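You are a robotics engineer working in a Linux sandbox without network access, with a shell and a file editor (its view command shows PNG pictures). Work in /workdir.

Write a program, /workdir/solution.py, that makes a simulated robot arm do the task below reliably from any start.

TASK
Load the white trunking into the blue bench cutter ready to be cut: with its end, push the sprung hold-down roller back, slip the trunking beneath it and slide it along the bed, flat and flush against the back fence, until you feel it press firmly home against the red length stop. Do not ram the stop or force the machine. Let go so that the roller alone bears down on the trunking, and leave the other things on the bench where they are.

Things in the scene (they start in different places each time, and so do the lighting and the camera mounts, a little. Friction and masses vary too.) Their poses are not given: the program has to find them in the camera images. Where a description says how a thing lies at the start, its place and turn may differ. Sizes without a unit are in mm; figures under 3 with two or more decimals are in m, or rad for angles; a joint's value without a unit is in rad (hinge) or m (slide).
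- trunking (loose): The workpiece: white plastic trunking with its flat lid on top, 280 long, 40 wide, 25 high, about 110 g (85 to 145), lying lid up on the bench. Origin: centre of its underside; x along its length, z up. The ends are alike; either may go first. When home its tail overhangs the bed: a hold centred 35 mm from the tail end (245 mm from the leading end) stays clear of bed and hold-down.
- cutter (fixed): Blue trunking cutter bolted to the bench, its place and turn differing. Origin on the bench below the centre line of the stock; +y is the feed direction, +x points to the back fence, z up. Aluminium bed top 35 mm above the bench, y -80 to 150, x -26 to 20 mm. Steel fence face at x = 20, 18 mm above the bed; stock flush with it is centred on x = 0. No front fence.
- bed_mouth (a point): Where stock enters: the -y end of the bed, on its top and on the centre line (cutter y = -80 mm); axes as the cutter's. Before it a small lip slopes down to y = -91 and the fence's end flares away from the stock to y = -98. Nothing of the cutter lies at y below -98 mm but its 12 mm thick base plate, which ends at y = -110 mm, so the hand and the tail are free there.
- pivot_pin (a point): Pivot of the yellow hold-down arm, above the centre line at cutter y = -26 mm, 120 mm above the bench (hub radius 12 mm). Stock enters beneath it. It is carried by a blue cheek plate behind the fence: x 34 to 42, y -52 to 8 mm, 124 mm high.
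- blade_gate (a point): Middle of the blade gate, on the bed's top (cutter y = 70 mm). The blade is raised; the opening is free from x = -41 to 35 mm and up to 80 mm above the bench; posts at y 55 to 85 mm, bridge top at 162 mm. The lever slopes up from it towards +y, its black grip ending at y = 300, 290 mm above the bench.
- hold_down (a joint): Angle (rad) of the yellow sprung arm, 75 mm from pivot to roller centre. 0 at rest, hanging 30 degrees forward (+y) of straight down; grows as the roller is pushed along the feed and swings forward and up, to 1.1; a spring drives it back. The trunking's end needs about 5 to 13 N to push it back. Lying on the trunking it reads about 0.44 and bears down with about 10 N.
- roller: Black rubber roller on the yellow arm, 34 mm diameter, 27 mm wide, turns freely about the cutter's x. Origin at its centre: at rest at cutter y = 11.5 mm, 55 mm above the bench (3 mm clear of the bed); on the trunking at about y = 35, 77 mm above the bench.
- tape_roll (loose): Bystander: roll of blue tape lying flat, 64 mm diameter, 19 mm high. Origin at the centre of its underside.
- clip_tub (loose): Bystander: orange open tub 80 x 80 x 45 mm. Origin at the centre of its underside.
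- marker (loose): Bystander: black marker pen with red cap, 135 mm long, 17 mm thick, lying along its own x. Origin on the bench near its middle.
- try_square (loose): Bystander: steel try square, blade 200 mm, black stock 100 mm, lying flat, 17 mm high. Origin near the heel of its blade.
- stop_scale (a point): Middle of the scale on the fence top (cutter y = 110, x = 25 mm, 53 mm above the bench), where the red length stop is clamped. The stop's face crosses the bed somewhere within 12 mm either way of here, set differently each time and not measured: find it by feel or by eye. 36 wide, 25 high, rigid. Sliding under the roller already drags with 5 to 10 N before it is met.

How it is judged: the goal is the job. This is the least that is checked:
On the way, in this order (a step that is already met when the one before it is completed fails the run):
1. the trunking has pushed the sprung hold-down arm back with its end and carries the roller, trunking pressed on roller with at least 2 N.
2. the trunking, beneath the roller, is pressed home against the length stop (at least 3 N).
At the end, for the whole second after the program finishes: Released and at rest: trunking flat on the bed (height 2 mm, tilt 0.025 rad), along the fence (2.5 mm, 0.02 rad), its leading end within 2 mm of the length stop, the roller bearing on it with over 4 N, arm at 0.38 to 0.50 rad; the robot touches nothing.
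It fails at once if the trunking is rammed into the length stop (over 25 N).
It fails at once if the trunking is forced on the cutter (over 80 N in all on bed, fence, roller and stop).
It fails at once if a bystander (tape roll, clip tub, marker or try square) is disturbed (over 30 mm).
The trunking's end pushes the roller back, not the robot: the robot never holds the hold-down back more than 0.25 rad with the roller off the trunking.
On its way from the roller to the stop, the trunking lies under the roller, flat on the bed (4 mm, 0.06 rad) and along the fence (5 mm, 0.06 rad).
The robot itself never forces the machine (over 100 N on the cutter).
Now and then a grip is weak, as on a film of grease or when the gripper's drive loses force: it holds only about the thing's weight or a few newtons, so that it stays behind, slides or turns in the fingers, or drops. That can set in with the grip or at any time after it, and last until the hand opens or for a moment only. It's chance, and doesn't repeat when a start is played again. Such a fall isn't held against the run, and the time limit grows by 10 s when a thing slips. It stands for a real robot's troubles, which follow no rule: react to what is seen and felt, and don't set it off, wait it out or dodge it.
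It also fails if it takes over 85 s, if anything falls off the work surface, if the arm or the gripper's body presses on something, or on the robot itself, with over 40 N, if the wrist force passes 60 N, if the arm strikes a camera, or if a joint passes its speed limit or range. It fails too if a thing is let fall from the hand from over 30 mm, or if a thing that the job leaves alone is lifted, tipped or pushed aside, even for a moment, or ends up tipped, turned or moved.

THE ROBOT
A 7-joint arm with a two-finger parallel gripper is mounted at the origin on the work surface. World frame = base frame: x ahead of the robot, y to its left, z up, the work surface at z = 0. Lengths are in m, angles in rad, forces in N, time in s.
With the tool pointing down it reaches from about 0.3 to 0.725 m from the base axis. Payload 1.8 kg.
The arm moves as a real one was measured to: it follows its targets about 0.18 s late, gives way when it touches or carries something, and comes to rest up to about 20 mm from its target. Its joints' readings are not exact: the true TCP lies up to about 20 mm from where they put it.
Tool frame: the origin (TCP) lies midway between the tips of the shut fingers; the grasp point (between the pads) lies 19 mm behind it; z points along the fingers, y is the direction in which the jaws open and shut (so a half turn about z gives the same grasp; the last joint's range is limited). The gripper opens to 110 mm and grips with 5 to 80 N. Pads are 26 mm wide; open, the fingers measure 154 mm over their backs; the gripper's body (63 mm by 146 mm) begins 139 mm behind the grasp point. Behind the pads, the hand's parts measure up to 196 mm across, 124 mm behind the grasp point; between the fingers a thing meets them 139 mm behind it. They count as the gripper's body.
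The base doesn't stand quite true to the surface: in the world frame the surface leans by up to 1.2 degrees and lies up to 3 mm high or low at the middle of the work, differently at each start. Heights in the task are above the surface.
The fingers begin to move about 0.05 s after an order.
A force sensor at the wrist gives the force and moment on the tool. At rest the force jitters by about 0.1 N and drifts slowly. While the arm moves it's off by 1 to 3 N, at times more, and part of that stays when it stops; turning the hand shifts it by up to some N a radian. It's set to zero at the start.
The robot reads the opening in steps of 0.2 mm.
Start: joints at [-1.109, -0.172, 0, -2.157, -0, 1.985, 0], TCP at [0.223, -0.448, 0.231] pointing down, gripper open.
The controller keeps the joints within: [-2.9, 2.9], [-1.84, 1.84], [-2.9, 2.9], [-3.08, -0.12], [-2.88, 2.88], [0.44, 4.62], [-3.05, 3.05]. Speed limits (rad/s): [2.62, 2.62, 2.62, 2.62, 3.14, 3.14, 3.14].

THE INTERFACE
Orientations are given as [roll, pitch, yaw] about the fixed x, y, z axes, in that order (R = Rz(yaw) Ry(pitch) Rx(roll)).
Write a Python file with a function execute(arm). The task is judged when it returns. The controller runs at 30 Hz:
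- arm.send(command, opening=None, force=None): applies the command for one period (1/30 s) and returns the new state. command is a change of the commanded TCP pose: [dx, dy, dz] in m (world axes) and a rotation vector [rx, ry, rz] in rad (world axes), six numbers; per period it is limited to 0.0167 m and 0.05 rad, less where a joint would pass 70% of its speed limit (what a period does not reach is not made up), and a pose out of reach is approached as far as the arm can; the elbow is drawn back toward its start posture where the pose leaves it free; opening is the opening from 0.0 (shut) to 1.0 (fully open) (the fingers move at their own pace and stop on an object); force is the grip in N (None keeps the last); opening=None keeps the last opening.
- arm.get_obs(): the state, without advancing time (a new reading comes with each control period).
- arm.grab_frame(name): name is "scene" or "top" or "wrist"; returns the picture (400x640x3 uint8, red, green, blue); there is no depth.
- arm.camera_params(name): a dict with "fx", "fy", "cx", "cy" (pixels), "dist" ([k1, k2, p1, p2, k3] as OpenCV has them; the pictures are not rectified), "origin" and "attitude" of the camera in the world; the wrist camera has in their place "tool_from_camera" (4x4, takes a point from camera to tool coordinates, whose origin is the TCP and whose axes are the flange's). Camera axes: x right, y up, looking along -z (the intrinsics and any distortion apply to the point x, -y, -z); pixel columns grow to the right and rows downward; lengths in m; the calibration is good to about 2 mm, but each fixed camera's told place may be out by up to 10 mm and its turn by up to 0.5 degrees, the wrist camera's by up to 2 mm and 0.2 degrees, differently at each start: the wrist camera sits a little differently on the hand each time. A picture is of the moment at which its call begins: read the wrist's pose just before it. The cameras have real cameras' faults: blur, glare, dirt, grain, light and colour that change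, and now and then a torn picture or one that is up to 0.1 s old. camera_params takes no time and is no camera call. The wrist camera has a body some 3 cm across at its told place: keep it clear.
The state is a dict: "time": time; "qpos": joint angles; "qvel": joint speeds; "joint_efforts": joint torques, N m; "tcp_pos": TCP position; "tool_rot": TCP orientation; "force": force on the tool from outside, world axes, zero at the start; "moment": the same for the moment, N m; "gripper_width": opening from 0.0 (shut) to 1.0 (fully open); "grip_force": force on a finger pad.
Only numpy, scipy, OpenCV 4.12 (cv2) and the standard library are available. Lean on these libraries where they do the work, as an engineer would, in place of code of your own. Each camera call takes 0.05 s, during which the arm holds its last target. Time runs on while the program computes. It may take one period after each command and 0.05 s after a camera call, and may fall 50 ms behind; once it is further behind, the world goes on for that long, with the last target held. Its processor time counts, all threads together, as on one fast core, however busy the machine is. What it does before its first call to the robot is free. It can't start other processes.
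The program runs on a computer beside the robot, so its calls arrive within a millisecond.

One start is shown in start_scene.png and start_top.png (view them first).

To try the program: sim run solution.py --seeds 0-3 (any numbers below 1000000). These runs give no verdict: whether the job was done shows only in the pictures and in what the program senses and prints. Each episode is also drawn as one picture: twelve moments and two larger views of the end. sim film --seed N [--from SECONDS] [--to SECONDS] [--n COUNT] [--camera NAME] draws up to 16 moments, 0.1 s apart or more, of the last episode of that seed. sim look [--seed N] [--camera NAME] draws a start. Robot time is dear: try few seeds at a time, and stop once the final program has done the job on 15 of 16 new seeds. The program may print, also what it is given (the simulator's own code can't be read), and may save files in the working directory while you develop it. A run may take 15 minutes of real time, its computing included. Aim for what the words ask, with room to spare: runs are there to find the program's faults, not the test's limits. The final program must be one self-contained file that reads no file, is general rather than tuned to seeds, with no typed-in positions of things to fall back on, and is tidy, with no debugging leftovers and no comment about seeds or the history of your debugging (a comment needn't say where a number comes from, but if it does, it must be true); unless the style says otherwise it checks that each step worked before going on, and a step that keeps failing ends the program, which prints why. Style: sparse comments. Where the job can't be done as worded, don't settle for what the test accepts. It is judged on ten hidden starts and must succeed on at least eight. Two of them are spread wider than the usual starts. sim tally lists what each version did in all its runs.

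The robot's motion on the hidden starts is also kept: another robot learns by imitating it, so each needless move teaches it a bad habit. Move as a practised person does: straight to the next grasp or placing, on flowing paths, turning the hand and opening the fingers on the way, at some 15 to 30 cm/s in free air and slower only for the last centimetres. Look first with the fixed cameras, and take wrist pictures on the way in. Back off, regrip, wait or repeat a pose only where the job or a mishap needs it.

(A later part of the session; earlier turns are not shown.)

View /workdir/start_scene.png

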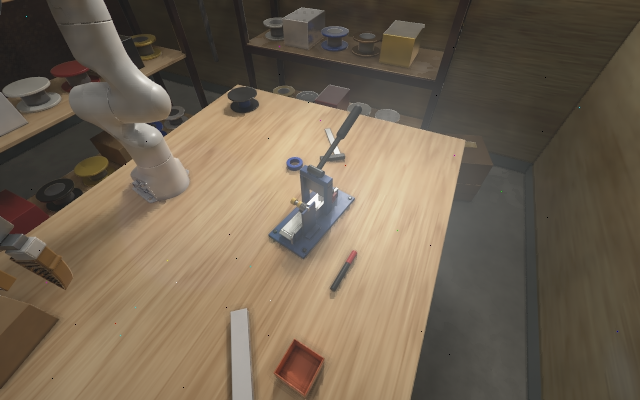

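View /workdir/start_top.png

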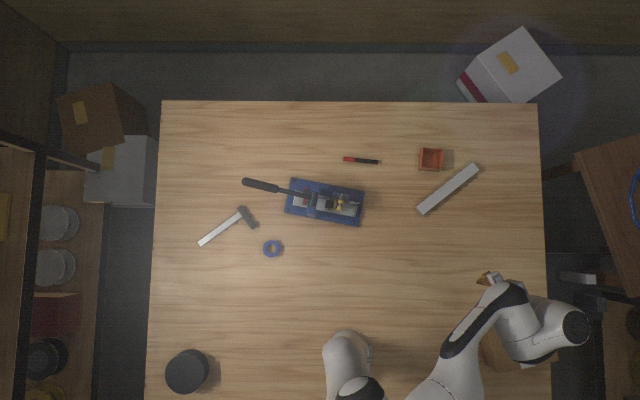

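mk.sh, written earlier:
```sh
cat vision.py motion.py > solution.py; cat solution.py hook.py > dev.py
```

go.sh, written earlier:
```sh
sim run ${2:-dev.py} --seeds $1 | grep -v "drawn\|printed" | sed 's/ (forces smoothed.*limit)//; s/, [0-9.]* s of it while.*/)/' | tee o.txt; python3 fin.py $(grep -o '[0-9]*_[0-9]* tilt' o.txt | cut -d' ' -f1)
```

```bash
cd /workdir && cat vision.py
```

```bash
cd /workdir && cat motion.py
```

```bash
cd /workdir && cat hook.py go.sh mk.sh an.py t8.py; ls . d pics
```

```text
"""Load the trunking into the bench cutter: pick it by the tail, feed it under the roller, press it home."""
import copy
import itertools

import cv2
import numpy as np
from scipy.spatial import KDTree
from scipy.spatial.transform import Rotation

cv2.setNumThreads(1)

# Trunking frame: x towards the leading end, origin under its middle.
LENGTH, WIDTH, HEIGHT = 0.280, 0.040, 0.025
# Cutter frame: y along the feed, x towards the fence. The base plate's outline is measured from pictures.
PLATE = (-0.056, 0.083, -0.110, 0.179, 0.012)
BED, MOUTH = 0.035, -0.080
TUB_HEIGHT = 0.045


def pose(p=(0, 0, 0), r=(0, 0, 0)):
    T = np.eye(4)
    T[:3, :3] = cv2.Rodrigues(np.array(r, float))[0]
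    T[:3, 3] = p
    return T


def euler_pose(p, rpy):
    return pose(p, Rotation.from_euler("xyz", rpy).as_rotvec())


def gap(A, B):
    """Shift and turn, in the outer frame's axes, that take pose B to pose A."""
    return np.r_[A[:3, 3] - B[:3, 3], Rotation.from_matrix(A[:3, :3] @ B[:3, :3].T).as_rotvec()]


def moved(T, d):
    M = pose(r=d[3:]) @ T
    M[:3, 3] = T[:3, 3] + d[:3]
    return M


def apply(T, points):
    return np.asarray(points) @ T[:3, :3].T + T[:3, 3]


def adjoint(T):
    R = T[:3, :3]
    return np.block([[R, np.cross(T[:3, 3], R.T).T], [np.zeros((3, 3)), R]])


def box(xs, ys, zs):
    return np.array(list(itertools.product(xs, ys, zs)), float)


def heading(T):
    return np.arctan2(T[1, 0], T[0, 0])


def ease(u):
    u = np.clip(u, 0, 1)
    return u * u * (3 - 2 * u)


inv = np.linalg.inv
TRUNKING_BOX = box((-LENGTH / 2, LENGTH / 2), (-WIDTH / 2, WIDTH / 2), (0, HEIGHT))
CUTTER_BOXES = [box((0.020, 0.044), (-0.054, 0.010), (0.012, 0.134)),    # cheek plate
                box((-0.022, 0.034), (-0.040, 0.030), (0.040, 0.134)),   # hold-down
                box((-0.057, 0.052), (0.053, 0.087), (0.012, 0.164)),    # gate
                box((-0.026, 0.036), (-0.098, 0.150), (0.012, 0.053)),   # bed and fence
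                np.r_[box((-0.015, 0.015), (0.06, 0.08), (0.16, 0.19)),  # lever
                      box((-0.015, 0.015), (0.29, 0.31), (0.27, 0.30))]]


class View:
    """A picture, the pose it was taken from, and a mask of what is hidden in it."""

    def __init__(self, image, params, tool=None):
        self.image, self.params = image, params
        own = euler_pose(params["origin"], params["attitude"]) if tool is None else tool @ params["tool_from_camera"]
        self.T = own @ np.diag([1.0, -1, -1, 1])
        self.hidden = np.zeros(image.shape[:2], np.uint8)
        self.smear = np.zeros(6)

    def project(self, points):
        c = (points - self.T[:3, 3]) @ self.T[:3, :3]
        x, y = (c[..., i] / np.maximum(c[..., 2], 0.01) for i in (0, 1))
        p = self.params
        k1, k2, p1, p2, k3 = p["dist"]
        r = x * x + y * y
        g = 1 + r * (k1 + r * (k2 + r * k3))
        return np.stack([p["fx"] * (x * g + 2 * p1 * x * y + p2 * (r + 2 * x * x)) + p["cx"],
                         p["fy"] * (y * g + p1 * (r + 2 * y * y) + 2 * p2 * x * y) + p["cy"]], -1)

    def sample(self, uv, image=None):
        return cv2.remap(self.image if image is None else image, uv.astype(np.float32), None, cv2.INTER_LINEAR,
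                         borderMode=cv2.BORDER_REPLICATE).astype(np.float32)

    def hide(self, points):
        hull = cv2.convexHull(np.clip(self.project(points), -5000, 5000).astype(np.int32))
        cv2.fillConvexPoly(self.hidden, hull, 1)
        cv2.polylines(self.hidden, [hull], True, 1, 4)

    def hide_hand(self, tool, width):
        for side in (-1, 1):
            w = width / 2
            self.hide(apply(tool, np.r_[box((-0.009, 0.009), (side * w, side * (w + 0.003)), (0,)),
                                        box((-0.016, 0.016), (side * w, side * (w + 0.036)), (-0.11,))]))
        self.hide(apply(tool, box((-0.1, 0.0), (-0.2, 0.2), (-0.115,))))

    def shows(self, uv):
        h, w = self.hidden.shape
        u, v = np.round(uv[..., 0]).astype(int), np.round(uv[..., 1]).astype(int)
        inside = (u > 2) & (u < w - 3) & (v > 2) & (v < h - 3)
        return inside & (self.hidden[np.clip(v, 0, h - 1), np.clip(u, 0, w - 1)] == 0)


def blueness(rgb):
    f = np.log(rgb + 8)
    return f[..., 2] - 0.5 * (f[..., 0] + f[..., 1])


def plate_tone(rgb):
    return 2 * (rgb[..., 2] - rgb[..., 0]) / (rgb[..., 2] + rgb[..., 0] + 30)


# ---------------------------------------------------------------- coarse search on a map of the bench

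CELL = 0.005
MAP = np.stack(np.meshgrid(np.arange(0.12, 0.92, CELL), np.arange(-0.64, 0.64, CELL), indexing="ij"), -1)


def bench_map(view, z):
    """The picture laid on the plane at height z, and how much bluer than the wood each cell is."""
    uv = view.project(np.dstack([MAP, np.full(MAP.shape[:2], z)]))
    rgb = cv2.GaussianBlur(view.sample(uv), (0, 0), 0.6)
    blue, seen = blueness(rgb), view.shows(uv)
    blue = np.where(seen, blue - np.median(blue[seen]), 0).astype(np.float32)
    return rgb, blue


def find_bar(feature, length, width):
    """Contrast and pose of the rectangle that stands out best from what lies to either side of it."""
    size = int(np.hypot(*feature.shape))
    n, m = round(length / CELL / 4), round(width / CELL)
    best = (-np.inf, None)
    for a in np.arange(0, np.pi, np.pi / 45):
        R = pose(r=(0, 0, a))[:2, :2]
        M = np.c_[R, np.array(feature.shape) / 2 - R @ (size / 2, size / 2)]
        turned = cv2.warpAffine(feature, M[::-1], (size, size), flags=cv2.INTER_LINEAR | cv2.WARP_INVERSE_MAP)
        body, rim = cv2.blur(turned, (2 * n - 1, (m - 1) | 1)), cv2.blur(turned, (2 * n - 1, 3))
        step = body - np.maximum(np.roll(rim, m // 2 + 3, 0), np.roll(rim, -(m // 2 + 3), 0))
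        _, score, _, at = cv2.minMaxLoc(np.minimum(np.roll(step, n, 1), np.roll(step, -n, 1))
                                        + 0.25 * (np.roll(step, n, 1) + np.roll(step, -n, 1)))
        if score > best[0]:
            best = (score, pose((*(MAP[0, 0] + CELL * (M @ (*at, 1))), 0), (0, 0, a)))
    return best


def find_cutter(view):
    x0, x1, y0, y1, z = PLATE
    score, T = find_bar(np.clip(bench_map(view, z)[1] - 0.15, 0, 0.4), y1 - y0, x1 - x0)
    ways = [T @ pose(r=(0, 0, a)) @ pose((-(x0 + x1) / 2, -(y0 + y1) / 2, 0)) for a in (np.pi / 2, -np.pi / 2)]
    grip = np.linspace((0, 0.22, 0.243), (0, 0.29, 0.278), 8)[:, None] + np.linspace((-0.04, 0, 0), (0.04, 0, 0), 17)

    def lever_shade(C):
        light = view.sample(view.project(apply(C, grip))).mean((0, 2))
        return light.min() / (light.max() + 1)

    return min(ways, key=lever_shade) if score > 0.1 else None


def find_trunking(view):
    rgb, blue = bench_map(view, HEIGHT)
    light = rgb.mean(2)
    pale = np.clip(np.minimum(blue, 1.1 - blue), -0.05, 0.3) * (light > 0.3 * np.median(light))
    score, T = find_bar(pale.astype(np.float32), LENGTH, WIDTH)
    return T if score > 0.06 else None


def find_bystanders(view, cutter, trunking):
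    """Bench points covered by loose things, and those covered by the orange tub."""
    rgb, blue = bench_map(view, 0.035)
    points = np.dstack([MAP, np.zeros(MAP.shape[:2])])

    def against_wood(f):
        return f + 1.28 - cv2.medianBlur(np.uint8(np.clip(f * 100 + 128, 0, 255)), 41) / 100

    red = against_wood(np.log((rgb[..., 0] + 8) / (rgb[..., 1] + 8)))
    t, c = apply(inv(trunking), points), apply(inv(cutter), points)
    free = (np.abs(t[..., 0]) > LENGTH / 2 + 0.012) | (np.abs(t[..., 1]) > WIDTH / 2 + 0.012)
    free &= (np.abs(c[..., 0] - 0.014) > 0.085) | (c[..., 1] < PLATE[2] - 0.012)
    _, level, _, (j, i) = cv2.minMaxLoc(cv2.blur(red * free, (13, 13)))
    tub = np.uint8((red > 0.4 * level) & (np.linalg.norm(MAP - MAP[i, j], axis=2) < 0.075))
    tub = cv2.morphologyEx(tub, cv2.MORPH_CLOSE, np.ones((5, 5), np.uint8)) > 0
    odd = free & ((np.abs(against_wood(blue)) > 0.15) | (red > 0.25))
    count, labels, stats, _ = cv2.connectedComponentsWithStats(np.uint8(odd))
    small = [k for k in range(1, count) if 8 < stats[k, cv2.CC_STAT_AREA] < 300]
    return points[np.isin(labels, small) | tub], points[tub]


# ---------------------------------------------------------------- fine poses from outline edges

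def outline(x0, x1, y0, y1, z, eye):
    """Top edges of a slab as (start, end, outward direction, angle that the flank below the edge subtends)."""
    corners = np.array([(x0, y0, z), (x1, y0, z), (x1, y1, z), (x0, y1, z)])
    edges = []
    for a, b in zip(corners, np.roll(corners, -1, 0)):
        along = (b - a) / np.linalg.norm(b - a)
        out = np.cross(along, (0, 0, 1))
        flank = max((eye - a) @ out, 0) * z / np.sum((eye - (a + b) / 2) ** 2)
        edges.append((a + 0.005 * along, b - 0.005 * along, out, flank))
    return edges


def trace_edge(view, tone, uv, normal, reach):
    """Offset and error, in pixels, of the strongest straight fall in tone along each normal; NaN where there is none."""
    n, steps = len(uv), np.arange(-reach - 4, reach + 5)
    tangent = normal[:, ::-1] * (1, -1)
    strip = uv[:, None] + normal[:, None] * steps[:, None]
    rgb = np.mean([view.sample(strip + k * tangent[:, None]) for k in (-2, -1, 0, 1, 2)], 0)
    fall = -cv2.filter2D(tone(rgb).astype(np.float32), -1, np.float32([[-0.5, -1, 0, 1, 0.5]]) / 2)
    fall *= view.shows(strip)
    span = np.linalg.norm(uv[-1] - uv[0])
    lean = min(reach, int(0.06 * span))
    lines = np.arange(-reach, reach + 1)[:, None, None] + np.arange(-lean, lean + 1)[:, None] * np.linspace(-1, 1, n)
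    index = np.round(np.clip(lines, -reach, reach)).astype(int).reshape(-1, n) + reach + 4
    rows = np.arange(n)
    best = index[np.sqrt(np.maximum(fall[rows, index], 0)).sum(1).argmax()]
    strength = np.max([fall[rows, best + k] for k in (-1, 0, 1)], 0)
    # The tone is not linear in the pixels' mix, so the edge is placed on the colour step itself.
    near = rgb[rows[:, None], best[:, None] + np.arange(-4, 5)]
    step = near[:, 1:3].sum(1) - near[:, 6:8].sum(1)
    mix = np.einsum("nkc,nc->nk", near, step)
    drop = mix[:, :-2] - mix[:, 2:]
    peak = drop[:, 1:6].argmax(1) + 1
    a, b, c = (drop[rows, peak + k] for k in (-1, 0, 1))
    good = (b >= a) & (b >= c) & (strength > max(0.025, 0.3 * np.median(strength)))
    offset = steps[best] + peak - 3 + 0.5 * (c - a) / np.maximum(2 * b - a - c, 1e-6)
    # Steps in hue alone are much less sharp than steps in brightness.
    hue_share = step.var(1) / (np.mean(step ** 2, 1) + 1e-6)
    return np.where(good, offset, np.nan), 0.4 + 2.5 * hue_share


def fit_pose(view, T, cov, slab, swell, tone, rim_tone=None):
    """Refine pose T (covariance in its own axes) on a slab's outline. Returns pose, covariance, sides matched.

    The tone falls from the slab to what lies behind it; rim_tone, if given, from its top to a flank in view.
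    """
    edges, biases = [], []
    for a, b, out, flank in outline(*slab, apply(inv(T), view.T[:3, 3])):
        flank *= view.params["fx"]
        rim = rim_tone is not None and flank > 2.5
        drop = (0, 0, 0.75 * slab[4] if flank and not rim else 0)
        edges.append((a - drop, b - drop, out, rim_tone if rim else tone))
        biases.append(0.5 if rim else 0.12 + 0.3 * flank)
    # Further unknowns: the picture's age, how far blur swells the outline, and a bias for each side.
    prior = spread(*[0] * 6, 0.04, swell, *biases)
    prior[:6, :6] = cov + 1e-10 * np.eye(6)
    smear = adjoint(inv(T)) @ view.smear
    x, post = np.zeros(12), prior
    for _ in range(2):
        d = x[:6] + x[6] * smear
        now = T @ pose(d[:3], d[3:])
        rows, tried = [], np.zeros(4)
        for side, (a, b, out, feature) in enumerate(edges):
            span = np.linalg.norm(np.diff(view.project(apply(now, [a, b])), axis=0))
            points = np.linspace(a, b, int(np.clip(span / 5, 4, 50)))
            nudges = np.r_[[(0, 0, 0), b - a, out], np.eye(3)] * 1e-4
            uv = view.project(apply(now, points + nudges[:, None]))
            seen = view.shows(uv[0])
            if seen.sum() < 3:
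                continue
            points, slopes, uv = points[seen], (uv[1:, seen] - uv[0, seen]) * 1e4, uv[0, seen]
            normal = slopes[0][:, ::-1] * (1, -1)
            normal *= (np.sign(np.sum(normal * slopes[1], 1)) / np.linalg.norm(normal, axis=1))[:, None]
            G = np.sum(slopes[2:] * normal, 2).T
            J = np.c_[G, np.cross(points, G)]
            J = np.c_[J, J @ smear, np.tile(np.r_[1, np.eye(4)[side]], (len(J), 1))]
            reach = int(np.clip(3 * np.sqrt(np.sum(J @ post * J, 1).max()), 3, 36))
            offset, error = trace_edge(view, feature, uv, normal, reach)
            tried[side] = len(J)
            rows.append(np.c_[J, offset + J[:, :7] @ x[:7], error][np.isfinite(offset)])
        if sum(map(len, rows)) < 4:
            return T, cov, np.zeros(4)
        rows = np.vstack(rows)
        J, y, error, weight = rows[:, :12], rows[:, 12], rows[:, 13], 1.0
        for scale in (4, 2, 1, 1, 1):
            W = (weight / error ** 2)[:, None] * J
            post = inv(inv(prior) + W.T @ J)
            x = post @ (W.T @ y)
            weight = 1 / (1 + ((y - J @ x) / scale) ** 2) ** 2
    matched = (np.abs(y - J @ x) < 1.3) @ J[:, 8:] / np.maximum(tried, 1)
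    return T @ pose(x[:3], x[3:6]), post[:6, :6], matched


def fit_cutter(view, T, cov):
    for part in CUTTER_BOXES:
        view.hide(apply(T, part))
    return fit_pose(view, T, cov, PLATE, 0.3, plate_tone, lambda rgb: np.log(rgb[..., 2] + 8))


def fit_trunking(view, T, cov):
    uv = view.project(apply(T, np.linspace((-0.12, 0, HEIGHT), (0.12, 0, HEIGHT), 40)))
    uv = uv[view.shows(uv)]
    if len(uv) < 4:
        return T, cov, np.zeros(4)
    lid = view.sample(uv[None])[0]
    white = np.median(lid[blueness(lid) >= np.median(blueness(lid))], 0)

    def whiteness(rgb):
        f = np.log((rgb + 8) / (white + 8))
        return 0.2 * np.minimum(f.mean(-1), 0) - np.abs(f[..., 2] - 0.7 * f[..., 0] - 0.3 * f[..., 1])

    return fit_pose(view, T, cov, (-LENGTH / 2, LENGTH / 2, -WIDTH / 2, WIDTH / 2, HEIGHT), 2.0, whiteness)


def spread(*sigmas):
    return np.diag(np.square(sigmas))
```

```text


# ---------------------------------------------------------------- the arm

FLIP = np.diag([1.0, -1, -1, 1])  # tool frame to hand frame: x towards the wrist camera, z up the fingers
STROKE, GRIP_FORCE = 0.110, 60.0
OPEN, EMPTY = 0.066, WIDTH - 0.009
MATCHED = 0.55  # share of a side's points that must fit
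TRIM_GAIN, TRIM_LIMIT = np.repeat([2.8, 3.5], 3), np.repeat([0.09, 0.6], 3)


class Failure(Exception):
    """A step cannot be completed."""


class Slip(Exception):
    """The trunking has moved in the fingers or left them."""


class Hand:
    """Follows pose goals, trimming out the arm's sag and friction from its joint readings."""

    def __init__(self, arm):
        self.arm = arm
        self.read(arm.get_obs())
        self.goal = self.sent = self.early = self.expected = self.pose
        self.trim, self.speed = np.zeros(6), np.zeros(6)
        self.force = np.zeros(3)
        self.opening, self.dt = STROKE, 1 / 30

    def read(self, obs):
        self.time, self.width, self.grip = obs["time"], obs["gripper_width"] * STROKE, obs["grip_force"]
        self.pose = euler_pose(obs["tcp_pos"], obs["tool_rot"]) @ FLIP

    def step(self, goal, gain=TRIM_GAIN):
        command = gap(moved(goal, self.trim), self.sent)
        command /= max(1, np.linalg.norm(command[:3]) / 0.014, np.linalg.norm(command[3:]) / 0.048)
        self.goal, self.sent = goal, moved(self.sent, command)
        before, then = self.pose, self.time
        obs = self.arm.send(command, self.opening / STROKE, GRIP_FORCE)
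        self.read(obs)
        dt = self.dt = self.time - then
        self.speed += 0.6 * (gap(self.pose, before) / dt - self.speed)
        self.force += 0.5 * (obs["force"] - self.force)
        # Two first-order lags stand for the arm's delay.
        k = dt / (dt + 0.1)
        self.early = moved(self.early, k * gap(moved(self.sent, -self.trim), self.early))
        self.expected = moved(self.expected, k * gap(self.early, self.expected))
        haste = np.linalg.norm(self.speed[:3]) / 0.12 + np.linalg.norm(self.speed[3:]) / 0.5
        self.trim += gain / (1 + haste ** 2) * min(dt, 0.1) * gap(self.expected, self.pose)
        self.trim = np.clip(self.trim, -TRIM_LIMIT, TRIM_LIMIT)

    def glide(self, target, seconds):
        start, t0 = self.goal, self.time
        while self.time < t0 + seconds:
            share = ease((self.time + self.dt - t0) / seconds)
            self.step(blend(start, target, share, share))

    def halt(self):
        """Make the goal the pose at which the hand is about to come to rest."""
        self.goal = moved(self.pose, 0.12 * self.speed)

    def set_fingers(self, opening):
        """Open or shut the fingers and wait until they stand."""
        self.opening, t0, width = opening, self.time, np.inf
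        while self.time < t0 + 0.15 or abs(width - self.width) > 0.0003 and self.time < t0 + 1.0:
            width = self.width
            self.step(self.goal, 0)

    def look(self):
        self.read(self.arm.get_obs())
        view = View(self.arm.grab_frame("wrist"), self.arm.camera_params("wrist"), self.pose @ FLIP)
        view.hide_hand(self.pose @ FLIP, self.width)
        view.smear = np.r_[self.speed[:3] - np.cross(self.speed[3:], self.pose[:3, 3]), self.speed[3:]]
        return view


def strain(hand):
    """How far, in metres, a hand pose lies outside the arm's comfortable reach."""
    up, bearing = hand[:3, 2], np.arctan2(hand[1, 3], hand[0, 3])
    joint7 = hand[:3, 3] + 0.348 * up
    outward = np.array([*joint7[:2], 0]) / np.linalg.norm(joint7[:2])
    back = outward - (outward @ up) * up
    wrist = joint7 - 0.088 * back / np.linalg.norm(back) - (0, 0, 0.333)
    span = np.linalg.norm(wrist)
    # A hand nearly in line with the forearm makes the elbow swing about.
    forearm = np.arccos(wrist[2] / -span) - np.arccos(min((span ** 2 + 0.0476) / (0.786 * span), 1)) - 0.212
    bend = forearm + outward @ up
    return max(span - 0.695, 0.235 - span, 0.1 * (0.22 - bend), 0.3 * (abs(bearing - heading(hand)) - 2.75), 0)


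def blend(start, end, share, rise):
    """Pose a share of the way from start to end, turning through zero heading; height has its own share."""
    turn = np.r_[np.zeros(5), heading(end) - heading(start)]
    rest = gap(moved(start, turn), end) * (1 - np.array([share, share, rise, share, share, share]))
    return moved(moved(end, rest), -turn * (1 - share))


class Track:
    """A standing thing's pose as the arm's readings have it, which drifts as the arm moves."""

    def __init__(self, T, hand, cov=None, corners=False):
        self.T = self.smooth = T
        self.corners = corners  # whether one corner in view is enough
        self.cov = spread(0.013, 0.013, 0.010, 0.02, 0.02, 0.025) if cov is None else cov
        self.hand, self.seen = hand.pose, -np.inf

    def update(self, view, hand, fit):
        d = gap(hand.pose, self.hand)
        way = np.linalg.norm(d[:3]) + 0.2 * np.linalg.norm(d[3:])
        drift = np.repeat([(0.03 * way) ** 2 + 2e-4 * way + 3e-7, (0.05 * way) ** 2 + 1.5e-4 * way + 3e-7], 3)
        A = adjoint(inv(self.T) @ hand.pose)
        T, cov, matched = fit(view, self.T, self.cov + A @ np.diag(drift) @ A.T)
        sides = matched > MATCHED
        if sides.sum() >= 3 or self.corners and sides[::2].any() and sides[1::2].any():
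            self.T, self.cov, self.hand, self.seen = T, cov, hand.pose, hand.time

    def follow(self, dt):
        self.smooth = moved(self.smooth, dt / (dt + 0.12) * gap(self.T, self.smooth))
        return self.smooth


# ---------------------------------------------------------------- the job

HOLD = 0.033 - LENGTH / 2   # where the fingertips go along the trunking
CARRY = 0.075               # height of its underside when carried
HOVER, SEAT, AT_ROLLER, UNDER_ROLLER = -0.085, -0.040, -0.006, 0.029   # cutter y of the leading end
STOP_RANGE = (0.098, 0.122)
CLEARANCE = 0.006           # from the fence, until the trunking is on the bed
HOME_FORCE = 6.0            # on top of the drag
TOE_IN = 0.016              # turn towards the fence, taken up by the soft pads
SNUG_FORCE = 3.0            # against the fence
DROOP = 0.02                # of the trunking in the soft pads
ATTEMPTS = 6
LEAD, PADS = pose((LENGTH / 2, 0, 0)), pose((HOLD, 0, 0.015))
PLATE_POINTS = box(np.linspace(*PLATE[:2], 15), np.linspace(*PLATE[2:4], 30), (0,))
FOOTPRINT = box(np.linspace(-LENGTH / 2, LENGTH / 2, 15), (0,), (0,))


def grasp(tilt):
    """Hand in the trunking's frame. Leaning back lets the wrist camera see the leading end and the cutter."""
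    return pose((HOLD, 0, 0.004 + 0.011 * abs(tilt)), (0, -tilt, 0))


def stock(x, y, z, dip=0.0):
    """Trunking in the cutter's frame, from its leading end's place and its nose-down angle."""
    return pose((x, y, z), (0, 0, np.pi / 2)) @ pose(r=(0, dip, 0)) @ inv(LEAD)


def distance(points, others):
    """Level distance from each point to the nearest of the others."""
    if not len(others):
        return np.ones(len(points))
    return KDTree(others[:, :2]).query(points[:, :2])[0]


class Job:
    def __init__(self, arm):
        self.arm, self.hand = arm, Hand(arm)
        self.home = self.hand.pose
        view = self.overview("top")
        cutter = find_cutter(view)
        if cutter is None:
            raise Failure("the cutter is not in sight")
        cutter = fit_cutter(view, cutter, spread(0.006, 0.006, 0.002, 0.005, 0.005, 0.04))[0]
        self.cutter = Track(cutter, self.hand, corners=True)
        self.loose = self.survey_loose(view)
        self.things, self.tub = (apply(inv(cutter), p) for p in find_bystanders(view, cutter, self.loose.T))
        self.tilt = self.choose_end()
        self.held = self.gripped = self.latest = None
        self.looked, self.suspect = 0.0, False
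        self.tare, self.free_trim, self.drag = np.zeros(3), np.zeros(6), 10.0

    def overview(self, camera):
        """The median of three pictures from a fixed camera."""
        frames = [self.arm.grab_frame(camera) for _ in range(3)]
        self.hand.read(self.arm.get_obs())
        middle = np.maximum(np.minimum(*frames[:2]), np.minimum(np.maximum(*frames[:2]), frames[2]))
        return View(middle, self.arm.camera_params(camera))

    def find_loose(self, view):
        T = find_trunking(view)
        if T is None:
            return None
        T, _, matched = fit_trunking(view, T, spread(0.015, 0.006, 0.002, 0.005, 0.005, 0.04))
        if min(matched[0], matched[2]) < 0.5:
            return None
        track = Track(T, self.hand)
        if min(matched) < 0.5:
            track.cov[0, 0] = 0.03 ** 2
        return track

    def survey_loose(self, top_view):
        found = self.find_loose(top_view) or self.find_loose(self.overview("scene"))
        if found is None:
            raise Failure("no trunking is to be seen lying flat on the bench")
        return found

    def choose_end(self):
        """Turn the trunking's frame so that the handier end is its tail, and return the hand's lean."""
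        C = self.cutter.T
        fingers = box((HOLD - 0.015, HOLD + 0.015), (-0.05, -0.035, 0.035, 0.05), (0,))
        blocked = np.r_[self.things, PLATE_POINTS]
        options = []
        for turn, tilt in itertools.product((0, np.pi), np.arange(0.36, -0.05, -0.04)):
            T, hover = self.loose.T @ pose(r=(0, 0, turn)), C @ stock(0, HOVER, CARRY)
            poses = (T, blend(T, hover, 0.3, 1), hover, C @ stock(0, STOP_RANGE[1], BED))
            cost = abs(heading(T) - heading(self.hand.pose)) + 1.4 * abs(heading(hover) - heading(T)) - 2 * tilt
            cost += 100 * sum(strain(P @ grasp(tilt)) for P in poses) + 20 * max(0.2 - tilt, 0) ** 2
            cost += 400 * max(0.012 - distance(apply(inv(C) @ T, fingers), blocked).min(), 0)
            options.append((cost, turn, tilt))
        _, turn, tilt = min(options)
        self.loose.T = self.loose.smooth = self.loose.T @ pose(r=(0, 0, turn))
        return tilt

    # -- watching

    def watch(self, every=0.0):
        """Take a wrist picture if one is due, and update what it shows."""
        hand = self.hand
        if hand.time - self.looked < every and not self.suspect:
            return
        view, self.looked = hand.look(), hand.time
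        if self.held is None:
            self.loose.update(view, hand, self.fit_stock)
            view.hide(apply(self.loose.T, TRUNKING_BOX))
        else:
            self.check_grip(view)
            view.hide(apply(hand.pose @ self.latest, TRUNKING_BOX))
        self.cutter.update(view, hand, fit_cutter)

    def fit_stock(self, view, T, cov):
        """Fit the trunking, leaving out the part that lies over the cutter's bright metal."""
        view = copy.copy(view)
        view.hidden = view.hidden.copy()
        if self.over_cutter(T):
            view.hide(apply(self.cutter.T, box(PLATE[:2], (PLATE[2] + 0.01, 0.2), (0.012, 0.06))))
        return fit_trunking(view, T, cov)

    def measure_grip(self, view):
        """The trunking's pose in the hand, where it can only slide and turn between the pads; and if its tail shows."""
        view = copy.copy(view)
        view.smear, T, A = np.zeros(6), self.hand.pose @ self.latest, adjoint(PADS)
        turn = 0.002 if self.on_bed(T) and self.lead(T)[1] > SEAT + 0.01 else 0.1
        T, _, matched = self.fit_stock(view, T, A @ spread(0.012, 0.0005, 0.0003, 0.001, turn, 0.003) @ A.T)
        right, _, left, tail = matched > MATCHED
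        return inv(self.hand.pose) @ T if tail or left and right else self.latest, tail

    def check_grip(self, view):
        seen, _ = self.measure_grip(view)
        creep = gap(inv(self.gripped @ PADS) @ seen @ PADS, np.eye(4))
        doubted, self.suspect = self.suspect, abs(creep[0]) > 0.007 or not -0.15 < creep[4] < 0.1
        if self.suspect and not doubted:
            return
        self.latest = seen
        if self.suspect:
            raise Slip("it moved in the fingers")
        # Its tilt is seen only roughly, so a small droop is taken as the usual one.
        change = gap(inv(self.held @ PADS) @ seen @ PADS, np.eye(4))
        free = self.lead(self.hand.pose @ seen)[1] < HOVER + 0.015
        change *= (0.5, 0.3 * free, 0, 0, 0.3 * (free and creep[4] > 0.055), 0.3 * free)
        self.held = self.held @ PADS @ pose(change[:3], change[3:]) @ inv(PADS)

    def lead(self, T=None):
        """The leading end, in the cutter's frame, of trunking pose T or else of the held trunking."""
        return (inv(self.cutter.T) @ (self.hand.pose @ self.held if T is None else T) @ LEAD)[:3, 3]

    def over_cutter(self, T):
        x, y, _ = self.lead(T)
        return PLATE[0] < x < PLATE[1] and y > PLATE[2]

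    def on_bed(self, T):
        x, y, z = self.lead(T)
        return abs(x) < 0.02 and y > MOUTH + 0.005 and z > BED - 0.015

    def under_roller(self, T):
        return self.on_bed(T) and self.lead(T)[1] > UNDER_ROLLER

    def resting(self, T):
        """Pose T, tilted about the pads to the slope at which the trunking can rest there."""
        slope = 0.0
        if self.on_bed(T) and not self.under_roller(T):
            slope = np.arcsin(BED / (LENGTH - self.lead(T)[1] + MOUTH))
        elif self.over_cutter(T) and not self.on_bed(T):
            slope = 0.07
        S = inv(self.cutter.T) @ T @ PADS
        return self.cutter.T @ euler_pose(S[:3, 3], (0, -slope, heading(S))) @ inv(PADS)

    def felt(self):
        """Contact force on the hand, in the cutter's axes."""
        return (self.hand.force - self.tare) @ self.cutter.T[:3, :3]

    def move_stock(self, T):
        """One control period towards a pose of the held trunking."""
        self.hand.step(T @ inv(self.held))
        if self.hand.width < EMPTY:
            raise Slip("it left the fingers")
        if np.linalg.norm(self.felt()) > 30:
            raise Slip("it ran into something")
        self.watch(0.18 if self.hand.grip > GRIP_FORCE / 2 else 0.06)

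    # -- steps

    def grasp_offset(self):
        nose_up = max(self.loose.T[:3, 0] @ self.cutter.T[:3, 2] - 0.04, 0)
        return grasp(max(self.tilt - nose_up, min(self.tilt, 0.1)))

    def reach(self):
        """Bring the open fingers down astride the tail, steering by the wrist camera."""
        hand, start, t0 = self.hand, self.hand.goal, self.hand.time
        hand.opening, offset, bumps = OPEN, self.grasp_offset(), 0
        target = self.loose.T @ offset
        way = gap(target, start)
        turn = max(abs(heading(target) - heading(start)), np.linalg.norm(way[3:]))
        across = max(np.linalg.norm(way[:2]) / 0.18, turn / 0.78, -way[2] / 0.16, 0.4)
        total, last = across + 1.0, 0.06 / max(-way[2], 0.06)
        while True:
            t, target = hand.time - t0, self.loose.follow(hand.dt) @ offset
            down = (1 - last) * ease(t / (across + 0.3)) + last * ease((t - across + 0.3) / 1.3)
            hand.step(blend(start, target, ease(t / across), down))
            miss = gap(inv(target) @ hand.pose, np.eye(4))
            if miss[2] > 0.035:
                self.tare = hand.force.copy()
            elif self.felt()[2] > 6:
                offset[2, 3] += 0.001
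                bumps += 1
            if bumps > 10 or t > across and self.loose.seen < t0:
                raise Slip("it is not where it was expected")
            if t > total and np.abs(miss[:3]).max() < 0.0025 and np.abs(miss[3:]).max() < 0.02 or t > total + 1.2:
                break
            self.watch(0.28)
        if np.linalg.norm(miss[:3]) > 0.008:
            raise Slip("the hand did not reach it")

    def close(self):
        hand = self.hand
        seen = inv(hand.pose) @ self.loose.T @ PADS
        hand.set_fingers(0.0)
        if not EMPTY < hand.width < WIDTH + 0.005:
            raise Slip(f"the fingers closed to {hand.width * 1000:.0f} mm")
        # The pads square the trunking up, leaving only its place between them as it was seen.
        pads = pose(seen[:3, 3] * (1, 0, 1), (0, np.arctan2(-seen[2, 0], seen[0, 0]), 0))
        self.latest = pads @ inv(PADS)
        self.held = pads @ pose(r=(0, 0 if self.on_bed(self.loose.T) else DROOP, 0)) @ inv(PADS)
        self.gripped = self.latest = self.measure_grip(hand.look())[0]
        self.held[1, 3] += (self.gripped @ PADS)[1, 3]
        self.looked = hand.time

    def plan_carry(self, start, end):
        """The swing, in the cutter's frame, that keeps best clear of the cutter and the other things."""
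        tall = np.r_[box((-0.02, 0, 0.02, 0.04), np.linspace(-0.05, 0.15, 21), (0,))]
        turn = abs(heading(self.cutter.T @ end) - heading(self.cutter.T @ start))
        options = []
        for x, delay in itertools.product(np.linspace(HOLD, LENGTH / 2, 4), (0.3, 0.7)):
            pivot = pose((x, 0, 0))
            shift = max(np.linalg.norm(gap(end @ p, start @ p)[:2]) for p in (pose((HOLD, 0, 0)), LEAD))
            duration = max(shift / 0.19, turn / 0.72, 1.0)

            def path(t, C, pivot=pivot, delay=delay, duration=duration):
                return blend(C @ start @ pivot, C @ end @ pivot, ease((t - delay) / duration), ease(t / 0.9)) @ inv(pivot)

            world = [path(t, self.cutter.T) for t in np.r_[0.4, 0.7, np.linspace(1.0, delay + duration, 10)]]
            points = np.vstack([apply(inv(self.cutter.T) @ T, FOOTPRINT) for T in world])
            near = distance(points, np.r_[self.tub, PLATE_POINTS])[points[:, 2] < CARRY - 0.003]
            cost = 0.5 * delay + 2 * (x - HOLD) + 100 * max(strain(T @ inv(self.held)) for T in world)
            cost += 400 * max(0.035 - distance(points, tall).min(), 0) + 50 * max(0.04 - near.min(initial=1), 0)
            cost += 30 * np.mean(1 - ease(distance(points, self.things) / 0.07))
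            options.append((cost, len(options), path, delay + duration))
        return min(options)[2:]

    def carry(self):
        hand = self.hand
        start = inv(self.cutter.T) @ hand.goal @ self.held
        path, duration = self.plan_carry(start, stock(-CLEARANCE, HOVER, CARRY))
        first, t0 = hand.goal @ self.held, hand.time
        while hand.time < t0 + duration:
            t, C = hand.time - t0, self.cutter.follow(hand.dt)
            self.free_trim = hand.trim.copy()
            self.move_stock(moved(path(t, C), gap(first, C @ start) * (1 - ease(t / duration))))

    def dip(self, y):
        """Nose-down angle that keeps tail and fingers above the tub, if that stands in the feed line."""
        angle = 0.0
        for half_width, rear in ((0.028, y - LENGTH), (0.047, y - LENGTH + 0.015)):
            front = self.tub[np.abs(self.tub[:, 0]) < half_width, 1].max(initial=-1)
            angle = max(angle, ease((front - rear) / 0.012 + 1) * (TUB_HEIGHT + 0.009 - BED) / max(y - front, 0.15))
        return angle

    def seat(self):
        """Bring the trunking level onto the bed, short of the roller."""
        hand, t0 = self.hand, self.hand.time
        start, u = inv(self.cutter.smooth) @ hand.goal @ self.held @ LEAD, 0.0
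        while u < 1:
            y = start[1, 3] + max(SEAT - start[1, 3], 0) * ease((hand.time - t0) / 1.3)
            z = start[2, 3] + (BED + 0.002 - start[2, 3]) * ease(u)
            square = ease((hand.time - t0) / 0.8)
            T = blend(start, stock(-CLEARANCE, y, z, self.dip(y)) @ LEAD, square, 1)
            T[1, 3] = y
            self.move_stock(self.cutter.follow(hand.dt) @ T @ inv(LEAD))
            x, _, z = self.lead()
            lined_up = hand.time - self.cutter.seen < 1.5 and -0.02 < x < -0.001
            if lined_up or u < 0.35 or z < BED + 0.012:
                u += hand.dt / 1.3
            if z > BED + 0.012:
                self.tare = hand.force.copy()
            self.free_trim = hand.trim.copy()
            if hand.time > t0 + 6:
                raise Failure("the trunking could not be lined up with the bed")

    def feed(self):
        """Slide it along bed and fence, under the roller, until the stop answers with a rise in force."""
        hand, t0 = self.hand, self.hand.time
        x0, y, _ = (inv(self.cutter.smooth) @ hand.goal @ self.held @ LEAD)[:3, 3]
        side, lift, speed, log = 0.0, 0.002, 0.0, []
        while True:
            dt, force, (x, lead, _) = min(hand.dt, 0.1), self.felt(), self.lead()
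            wanted = np.interp(y, (0.0, 0.035, 0.075, 0.092), (0.033, 0.045, 0.045, 0.018))
            if AT_ROLLER - 0.02 < lead < AT_ROLLER and x < 0.0015:
                wanted = 0.012
            speed += np.clip(wanted - speed, -0.2 * dt, 0.2 * dt)
            y = min(y + speed * dt, lead + 0.2 * speed + 0.008)
            closed = ease((hand.time - t0) / 0.6)
            if closed == 1:
                side = np.clip(side + 0.001 * dt * (force[0] + SNUG_FORCE), -0.003, 0.001)
            lift = np.clip(lift + 0.002 * dt * (force[2] - np.clip(force[2], -1.5, 4.0)), -0.004, 0.008)
            T = stock(x0 + (side - x0) * closed, y, BED + lift, self.dip(lead))
            self.move_stock(self.cutter.follow(dt) @ T @ PADS @ pose(r=(0, 0, -TOE_IN * closed)) @ inv(PADS))

            lead, push = self.lead()[1], -self.felt()[1]
            log.append((hand.time, lead, push))
            times, leads, pushes = np.array(log).T
            sliding = (leads > max(lead - 0.035, leads[0] + 0.002)) & (leads < lead - 0.005)
            if sliding.sum() > 4:
                self.drag = np.clip(np.median(pushes[sliding]), 7, 13.5)
            stalled = lead - np.interp(hand.time - 0.3, times, leads) < 0.002
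            if lead > STOP_RANGE[0] - 0.007 and push > self.drag + HOME_FORCE + (0 if stalled else 2.5):
                return
            if lead > STOP_RANGE[1] + 0.008:
                raise Slip("the stop was not felt")
            if push > 27 or hand.time > t0 + 14:
                raise Slip("it jammed short of the stop")

    def unload(self):
        """Take the spring out of the arm, so that it stays put when the fingers open."""
        hand, t0 = self.hand, self.hand.time
        hand.halt()
        slack = self.free_trim - np.r_[0.006 * self.cutter.T[:3, 1], 0, 0, 0]
        while -self.felt()[1] > 4.5 and hand.time < t0 + 1.2:
            hand.trim += min(4 * hand.dt, 0.3) * (slack - hand.trim)
            hand.step(hand.goal)

    def let_go(self):
        """Open the fingers and see where the trunking then lies."""
        hand, A = self.hand, adjoint(PADS)
        cov = A @ spread(0.003, 0.002, 0.001, 0.005, 0.005, 0.015) @ A.T
        self.loose = Track(self.resting(hand.pose @ self.latest), hand, cov)
        self.held, self.suspect = None, False
        hand.set_fingers(OPEN + 0.008)
        self.watch()

    def release(self):
        """Let go, and say whether the trunking has stayed home."""
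        pressed = self.lead(self.hand.pose @ self.latest)
        self.unload()
        self.let_go()
        middle = (inv(self.cutter.T) @ self.loose.T)[:3, 3]
        return middle[1] + LENGTH / 2 > pressed[1] - 0.004 and middle[0] > -0.0035

    def withdraw(self):
        self.hand.glide(moved(self.hand.goal, np.r_[self.cutter.T[:3, :3] @ (0, -0.03, 0.08), 0, 0, 0]), 0.8)

    # -- mishaps

    def set_down(self):
        """Lower the tail until it rests on a free part of the bench."""
        hand, C = self.hand, self.cutter.T
        T = hand.pose @ self.latest
        if self.on_bed(T):
            shift = np.array([0, min(AT_ROLLER - 0.006 - self.lead(T)[1], 0), 0])
            blocked = np.empty((0, 3))
        else:
            shift, blocked = np.zeros(3), PLATE_POINTS
        points, blocked = apply(inv(C) @ T, FOOTPRINT), np.r_[self.things, blocked]
        tried = shift + box(np.linspace(-0.1, 0.1, 11), np.linspace(-0.1, 0.1, 11), (0,))
        shift = min(tried, key=lambda d: np.linalg.norm(d - shift) + 9 * max(0.035 - distance(points + d, blocked).min(), 0))
        if np.any(shift):
            hand.glide(moved(hand.goal, np.r_[C[:3, :3] @ shift, 0, 0, 0]), 0.4 + np.linalg.norm(shift) / 0.12)
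        floor = max(apply(C, apply(inv(C), hand.pose[:3, 3]) * (1, 1, 0))[2], apply(self.loose.T, (HOLD, 0, 0))[2])
        free, t0, level, speed = hand.trim.copy(), hand.time, hand.force[2], 0.0
        while hand.force[2] < level + (5 if hand.pose[2, 3] < floor + 0.03 else 10):
            level = min(level, hand.force[2])
            speed = min(np.clip(1.5 * (hand.goal[2, 3] - floor - 0.015), 0.018, 0.08), speed + 0.3 * hand.dt)
            hand.step(moved(hand.goal, np.r_[0, 0, -speed * hand.dt, 0, 0, 0]))
            if hand.time > t0 + 6:
                raise Failure("the bench was not felt when setting the trunking down")
        hand.halt()
        hand.trim[2] = free[2]
        hand.glide(moved(hand.goal, np.r_[0, 0, 0.0015, 0, 0, 0]), 0.2)

    def rest_and_open(self):
        """Rest the trunking and open the fingers about it. False if it is no longer between them."""
        hand = self.hand
        if self.on_bed(hand.pose @ self.latest):
            self.unload()
        hand.halt()
        if hand.width > EMPTY:
            self.latest, _ = self.measure_grip(hand.look())
        if hand.width > EMPTY and not self.under_roller(hand.pose @ self.latest):
            self.set_down()
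            self.latest = inv(hand.pose) @ self.resting(hand.pose @ self.latest)
        self.latest, tail_seen = self.measure_grip(hand.look())
        if hand.width < EMPTY or not tail_seen:
            return False
        self.let_go()
        return True

    def shift_grip(self):
        """Move the open fingers along the resting trunking to its tail."""
        hand = self.hand
        target = self.loose.T @ self.grasp_offset()
        target[2, 3] = max(target[2, 3], hand.pose[2, 3] - 0.003)
        way = gap(target, hand.goal)
        hand.glide(target, 0.3 + max(np.linalg.norm(way[:3]) / 0.06, np.linalg.norm(way[3:]) / 0.5))
        t0 = hand.time
        while np.linalg.norm(gap(target, hand.pose)[:2]) > 0.0025 and hand.time < t0 + 0.8:
            hand.step(target)
        self.watch()

    def search(self):
        """Find the trunking after it was lost: from just above if it can be seen there, else with the fixed cameras."""
        hand, C = self.hand, self.cutter.T
        last = self.resting(self.loose.T if self.held is None else hand.pose @ self.latest)
        if not self.under_roller(last):
            last[2, 3] -= apply(inv(C) @ last, (-LENGTH / 2, 0, 0))[2]
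        self.held, self.suspect, hand.opening = None, False, OPEN + 0.02
        hand.halt()
        above = hand.goal.copy()
        above[2, 3] = max(above[2, 3], 0.14)
        hand.glide(above, 0.9)
        hand.glide(above, 0.15)
        self.loose = Track(last, hand, spread(0.02, 0.015, 0.008, 0.02, 0.04, 0.08))
        self.watch()
        if self.loose.seen > 0:
            self.loose.smooth = self.loose.T
            return
        found = self.find_loose(hand.look())
        if found is None:
            aside = self.home.copy()
            aside[:3, :3] = pose(r=(0, 0, min(heading(above), 0.5)))[:3, :3]
            hand.glide(aside, 2.2)
            hand.glide(aside, 0.3)
            found = self.survey_loose(self.overview("top"))
        self.loose = found
        self.tilt = self.choose_end()

    def run(self):
        astride = False
        for _ in range(ATTEMPTS):
            try:
                if astride:
                    self.shift_grip()
                else:
                    self.reach()
                self.close()
                if not self.on_bed(self.loose.T):
                    self.carry()
                if not self.under_roller(self.loose.T):
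                    self.seat()
                self.feed()
                if self.release():
                    self.withdraw()
                    print("The trunking is home against the stop.")
                    return
                print("Gripping the trunking again: it shifted when let go.")
                astride = True
            except Slip as mishap:
                print(f"Gripping the trunking again: {mishap}.")
                astride = self.held is not None and self.rest_and_open()
                if not astride:
                    self.search()
        raise Failure(f"the trunking was not home after {ATTEMPTS} tries")


def execute(arm):
    try:
        Job(arm).run()
    except Failure as reason:
        print(f"Stopped: {reason}.")
```

```text


# ---- development logging
import pickle as _p, os as _o, sys as _s, traceback as _tb
_L=[];_V=[];_J=[];_E=[]
_step=Hand.step
def _st(self,goal,gain=TRIM_GAIN):
    _step(self,goal,gain); j=_J[0]; f=_s._getframe(1)
    while f.f_code.co_name in('set_fingers','move_stock','glide'): f=f.f_back
    _L.append(dict(t=self.time,ph=f.f_code.co_name,o=self.arm.get_obs(),pose=self.pose,goal=goal,sent=self.sent,trim=self.trim.copy(),C=j.cutter.T,held=j.held,latest=j.latest,loose=j.loose.T if j.loose else None,tare=j.tare.copy(),loc={k:float(v) for k,v in f.f_locals.items() if isinstance(v,float)}))
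    if np.linalg.norm(_L[-1]['o']['force'])>42: raise RuntimeError('overload')
    w=_W
    if w.get('on') and self.opening>.05: w['on']=False
    if 'when' in w and not w.get('done') and j.held is not None and w['when'](j,_L[-1]['ph']): w.update(on=True,done=True,t=self.time); print('inject at %.2f'%self.time,(j.lead()*1e3).round())
    if w.get('on') and self.time>w['t']+w.get('dur',99): w['on']=False
Hand.step=_st
_W={}
class _Arm:
    def __init__(s,a): s.a=a
    def __getattr__(s,n): return getattr(s.a,n)
    def send(s,c,o=None,f=None): 
        if _W.get('on') and o<.3:
            r=s.a.send(c,_W.get('w',39.85)/110,5)
            _W['n']=_W.get('n',0)+1 if r['grip_force']<.05 else 0
            if _W['n']>5: _W['on']=False
            return r
        return s.a.send(c,o,f)
_init=Job.__init__
def _in(self,arm): _J.append(self); _init(self,arm)
Job.__init__=_in
_fp=fit_pose
def fit_pose(view,T,cov,slab,*a):
    r=_fp(view,T,cov,slab,*a); _V.append((_J[0].hand.time,copy.copy(view),slab,T,cov,r,_J[0].hand.pose,_J[0].hand.width)); return r
_ex=execute
def execute(arm):
    try: _ex(_Arm(arm))
    except Exception: print(_tb.format_exc())
    fin={c:(arm.grab_frame(c),arm.camera_params(c)) for c in('top','scene','wrist')}
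    _c={}
    def enc(im):
        if id(im) not in _c: _c[id(im)]=cv2.imencode('.png',im,[16,1])[1]
        return _c[id(im)]
    j=_J[0]; tag='%03d_%03d'%(_V[0][5][0][0,3]*1000,_V[0][5][0][1,3]*1000+500)
    name=f'/workdir/d/run_{tag}.pkl'
    _p.dump(dict(L=_L,V=[(t,enc(v.image),v.params,v.T,v.smear,np.packbits(v.hidden),*r) for t,v,*r in _V],fin=fin,tub=j.tub),open(name,'wb'))
    ph=[(l['ph'],round(l['t'],1)) for i,l in enumerate(_L) if i==0 or l['ph']!=_L[i-1]['ph']]
    print(tag,'tilt %.2f'%j.tilt,' '.join(f'{a}@{b}' for a,b in ph))
sim run ${2:-dev.py} --seeds $1 | grep -v "drawn\|printed" | sed 's/ (forces smoothed.*limit)//; s/, [0-9.]* s of it while.*/)/' | tee o.txt; python3 fin.py $(grep -o '[0-9]*_[0-9]* tilt' o.txt | cut -d' ' -f1)
cat vision.py motion.py > solution.py; cat solution.py hook.py > dev.py
from solution import *; import pickle,sys,dbg
np.set_printoptions(suppress=True,linewidth=220,precision=1,sign=' ')
D=pickle.load(open(f'd/run_{sys.argv[1]}.pkl','rb')); mode=sys.argv[2]; t0,t1,n=[float(a) for a in sys.argv[3:6]]; n=int(n)
f=lambda a,w=6,p=1:''.join(f'{x:{w}.{p}f}' for x in a)
if mode=='l':
  print('t ph | lead xyz, rot(pitch,roll,yaw) | err goal | trim | F | M')
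  for l in [l for l in D['L'] if t0<=l['t']<=t1][::n]:
    C=l['C'];R=C[:3,:3]; T=l['pose']@l['held'] if l['held'] is not None else l['loose']; S=inv(C)@T@LEAD; e=gap(l['pose'],l['goal'])
    rv=gap(S,stock(0,0,0))[3:]; two=lambda e:np.r_[e[:3]@R,e[3:]@R]*1e3
    print(f"{l['t']:5.2f} {l['ph'][:5]:5}",f(S[:3,3]*1e3,7),f(rv*1e3,5,0),'|',f(two(e),5,0),'|',f(two(l['trim']),4,0),'|',f((l['o']['force']-l['tare'])@R),'|',f(l['o']['moment']@R,6,2),'w%.1f g%.0f'%(l['o']['gripper_width']*110,l['o']['grip_force']),'s%.1f l%.1f'%(l['loc'].get('side',0)*1e3,l['loc'].get('lift',0)*1e3),'pad',f((inv(C)@T@pose((HOLD,0,0)))[[0,2],3]*1e3))
else:
  fr={}
  for t,im,p,T,sm,hid,slab,T0,cov,r,hp,w in D['V']:
    if not t0<=t<=t1: continue
    v=View.__new__(View); v.image,v.params,v.T,v.hidden=(im if im.ndim==3 else cv2.imdecode(im,1)),p,T,np.unpackbits(hid).reshape(400,640)*0
    fr.setdefault(t,[v,[],''])[1].append((r[0],slab,(0,255,0) if slab[4]>.02 else (0,255,255)))
    if slab[4]>.02:
        g=inv(hp)@r[0]; a=np.arctan2(-g[2,0],g[0,0]); q=inv(g)[:3,3]; fr[t][2]+=' T '+f(q*1e3,7)+f([a*1e3,g[1,0]*1e3],6,0)+' m'+f(r[2],4,1)
    else: fr[t][2]+=' | C '+f(apply(r[0],(0,-.03,.035))*1e3,7)+f(gap(r[0],np.eye(4))[3:]*1e3,5,0)+' m'+f(r[2],4,1)
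  ks=list(fr)
  for t in ks: print('%5.2f'%t,fr[t][2])
  ims=[]
  for t in ks[::n][:15]:
    im=dbg.draw(fr[t][0],fr[t][1],2)[0:600,300:960].copy(); cv2.putText(im,'%.2f'%t,(5,25),0,.8,(255,255,255),2); ims.append(im)
  cv2.imwrite('pics/a.png',dbg.grid(ims,3))
from solution import *; import pickle
np.set_printoptions(precision=3,suppress=True)
j=Job.__new__(Job); j.hand=type('H',(),dict(pose=np.eye(4)))()
for s in range(8):
    D=pickle.load(open(f'd/seed{s}.pkl','rb')); o=[]
    for c in('top','scene','wrist'):
        T=euler_pose(D['obs']['tcp_pos'],D['obs']['tool_rot']); v=View(D[c][0],D[c+'_p'],T if c=='wrist' else None)
        if c=='wrist': v.hide_hand(T,.11)
        t=j.find_loose(v); o.append(None if t is None else np.r_[t.T[:2,3],heading(t.T)])
    print(s,*o)
.:
an.py
ba.py
ba2.py
d
dbg.py
dev.py
fin.py
go.sh
hook.py
ik.py
inj1.py
inj2.py
inj3.py
inj4.py
lib0.py
mk.sh
motion.py
o.txt
pics
probe.py
solution.py
start_scene.png
start_top.png
survey.py
t0.py
t1.py
t2.py
t3.py
t4.py
t5.py
t6.py
t7.py
t8.py
v.py
v2.py
vision.py

d:
lay.pkl
look10.png
look11.png
look12.png
look13.png
look14.png
look15.png
look16.png
look17.png
look18.png
look19.png
look20.png
look21.png
look22.png
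look23.png
look24.png
look25.png
look26.png
look27.png
look28.png
look29.png
look30.png
look31.png
look32.png
look33.png
look34.png
run_421_737.pkl
run_441_718.pkl
run_480_631.pkl
run_482_620.pkl
run_500_568.pkl
run_580_557.pkl
run_580_604.pkl
run_616_716.pkl
seed0.pkl
seed1.pkl
seed2.pkl
seed3.pkl
seed4.pkl
seed5.pkl
seed6.pkl
seed7.pkl
survey.pkl

pics:
a.png
b.png
film_10_5.png
film_11_5.png
film_15_0.png
film_15_1.png
film_15_2.png
film_15_3.png
film_19_0.png
film_19_1.png
film_19_2.png
film_19_3.png
film_23_1.png
film_23_2.png
film_23_4.png
film_23_7.png
film_24_4.png
film_25_6.png
film_26_8.png
film_27_9.png
film_35_10.png
film_35_11.png
film_35_12.png
film_35_13.png
film_35_14.png
film_35_15.png
film_35_16.png
film_35_17.png
film_9_3.png
part_0_5.png
part_1_4.png
part_2_4.png
scene.png
top.png
wrist.png
```

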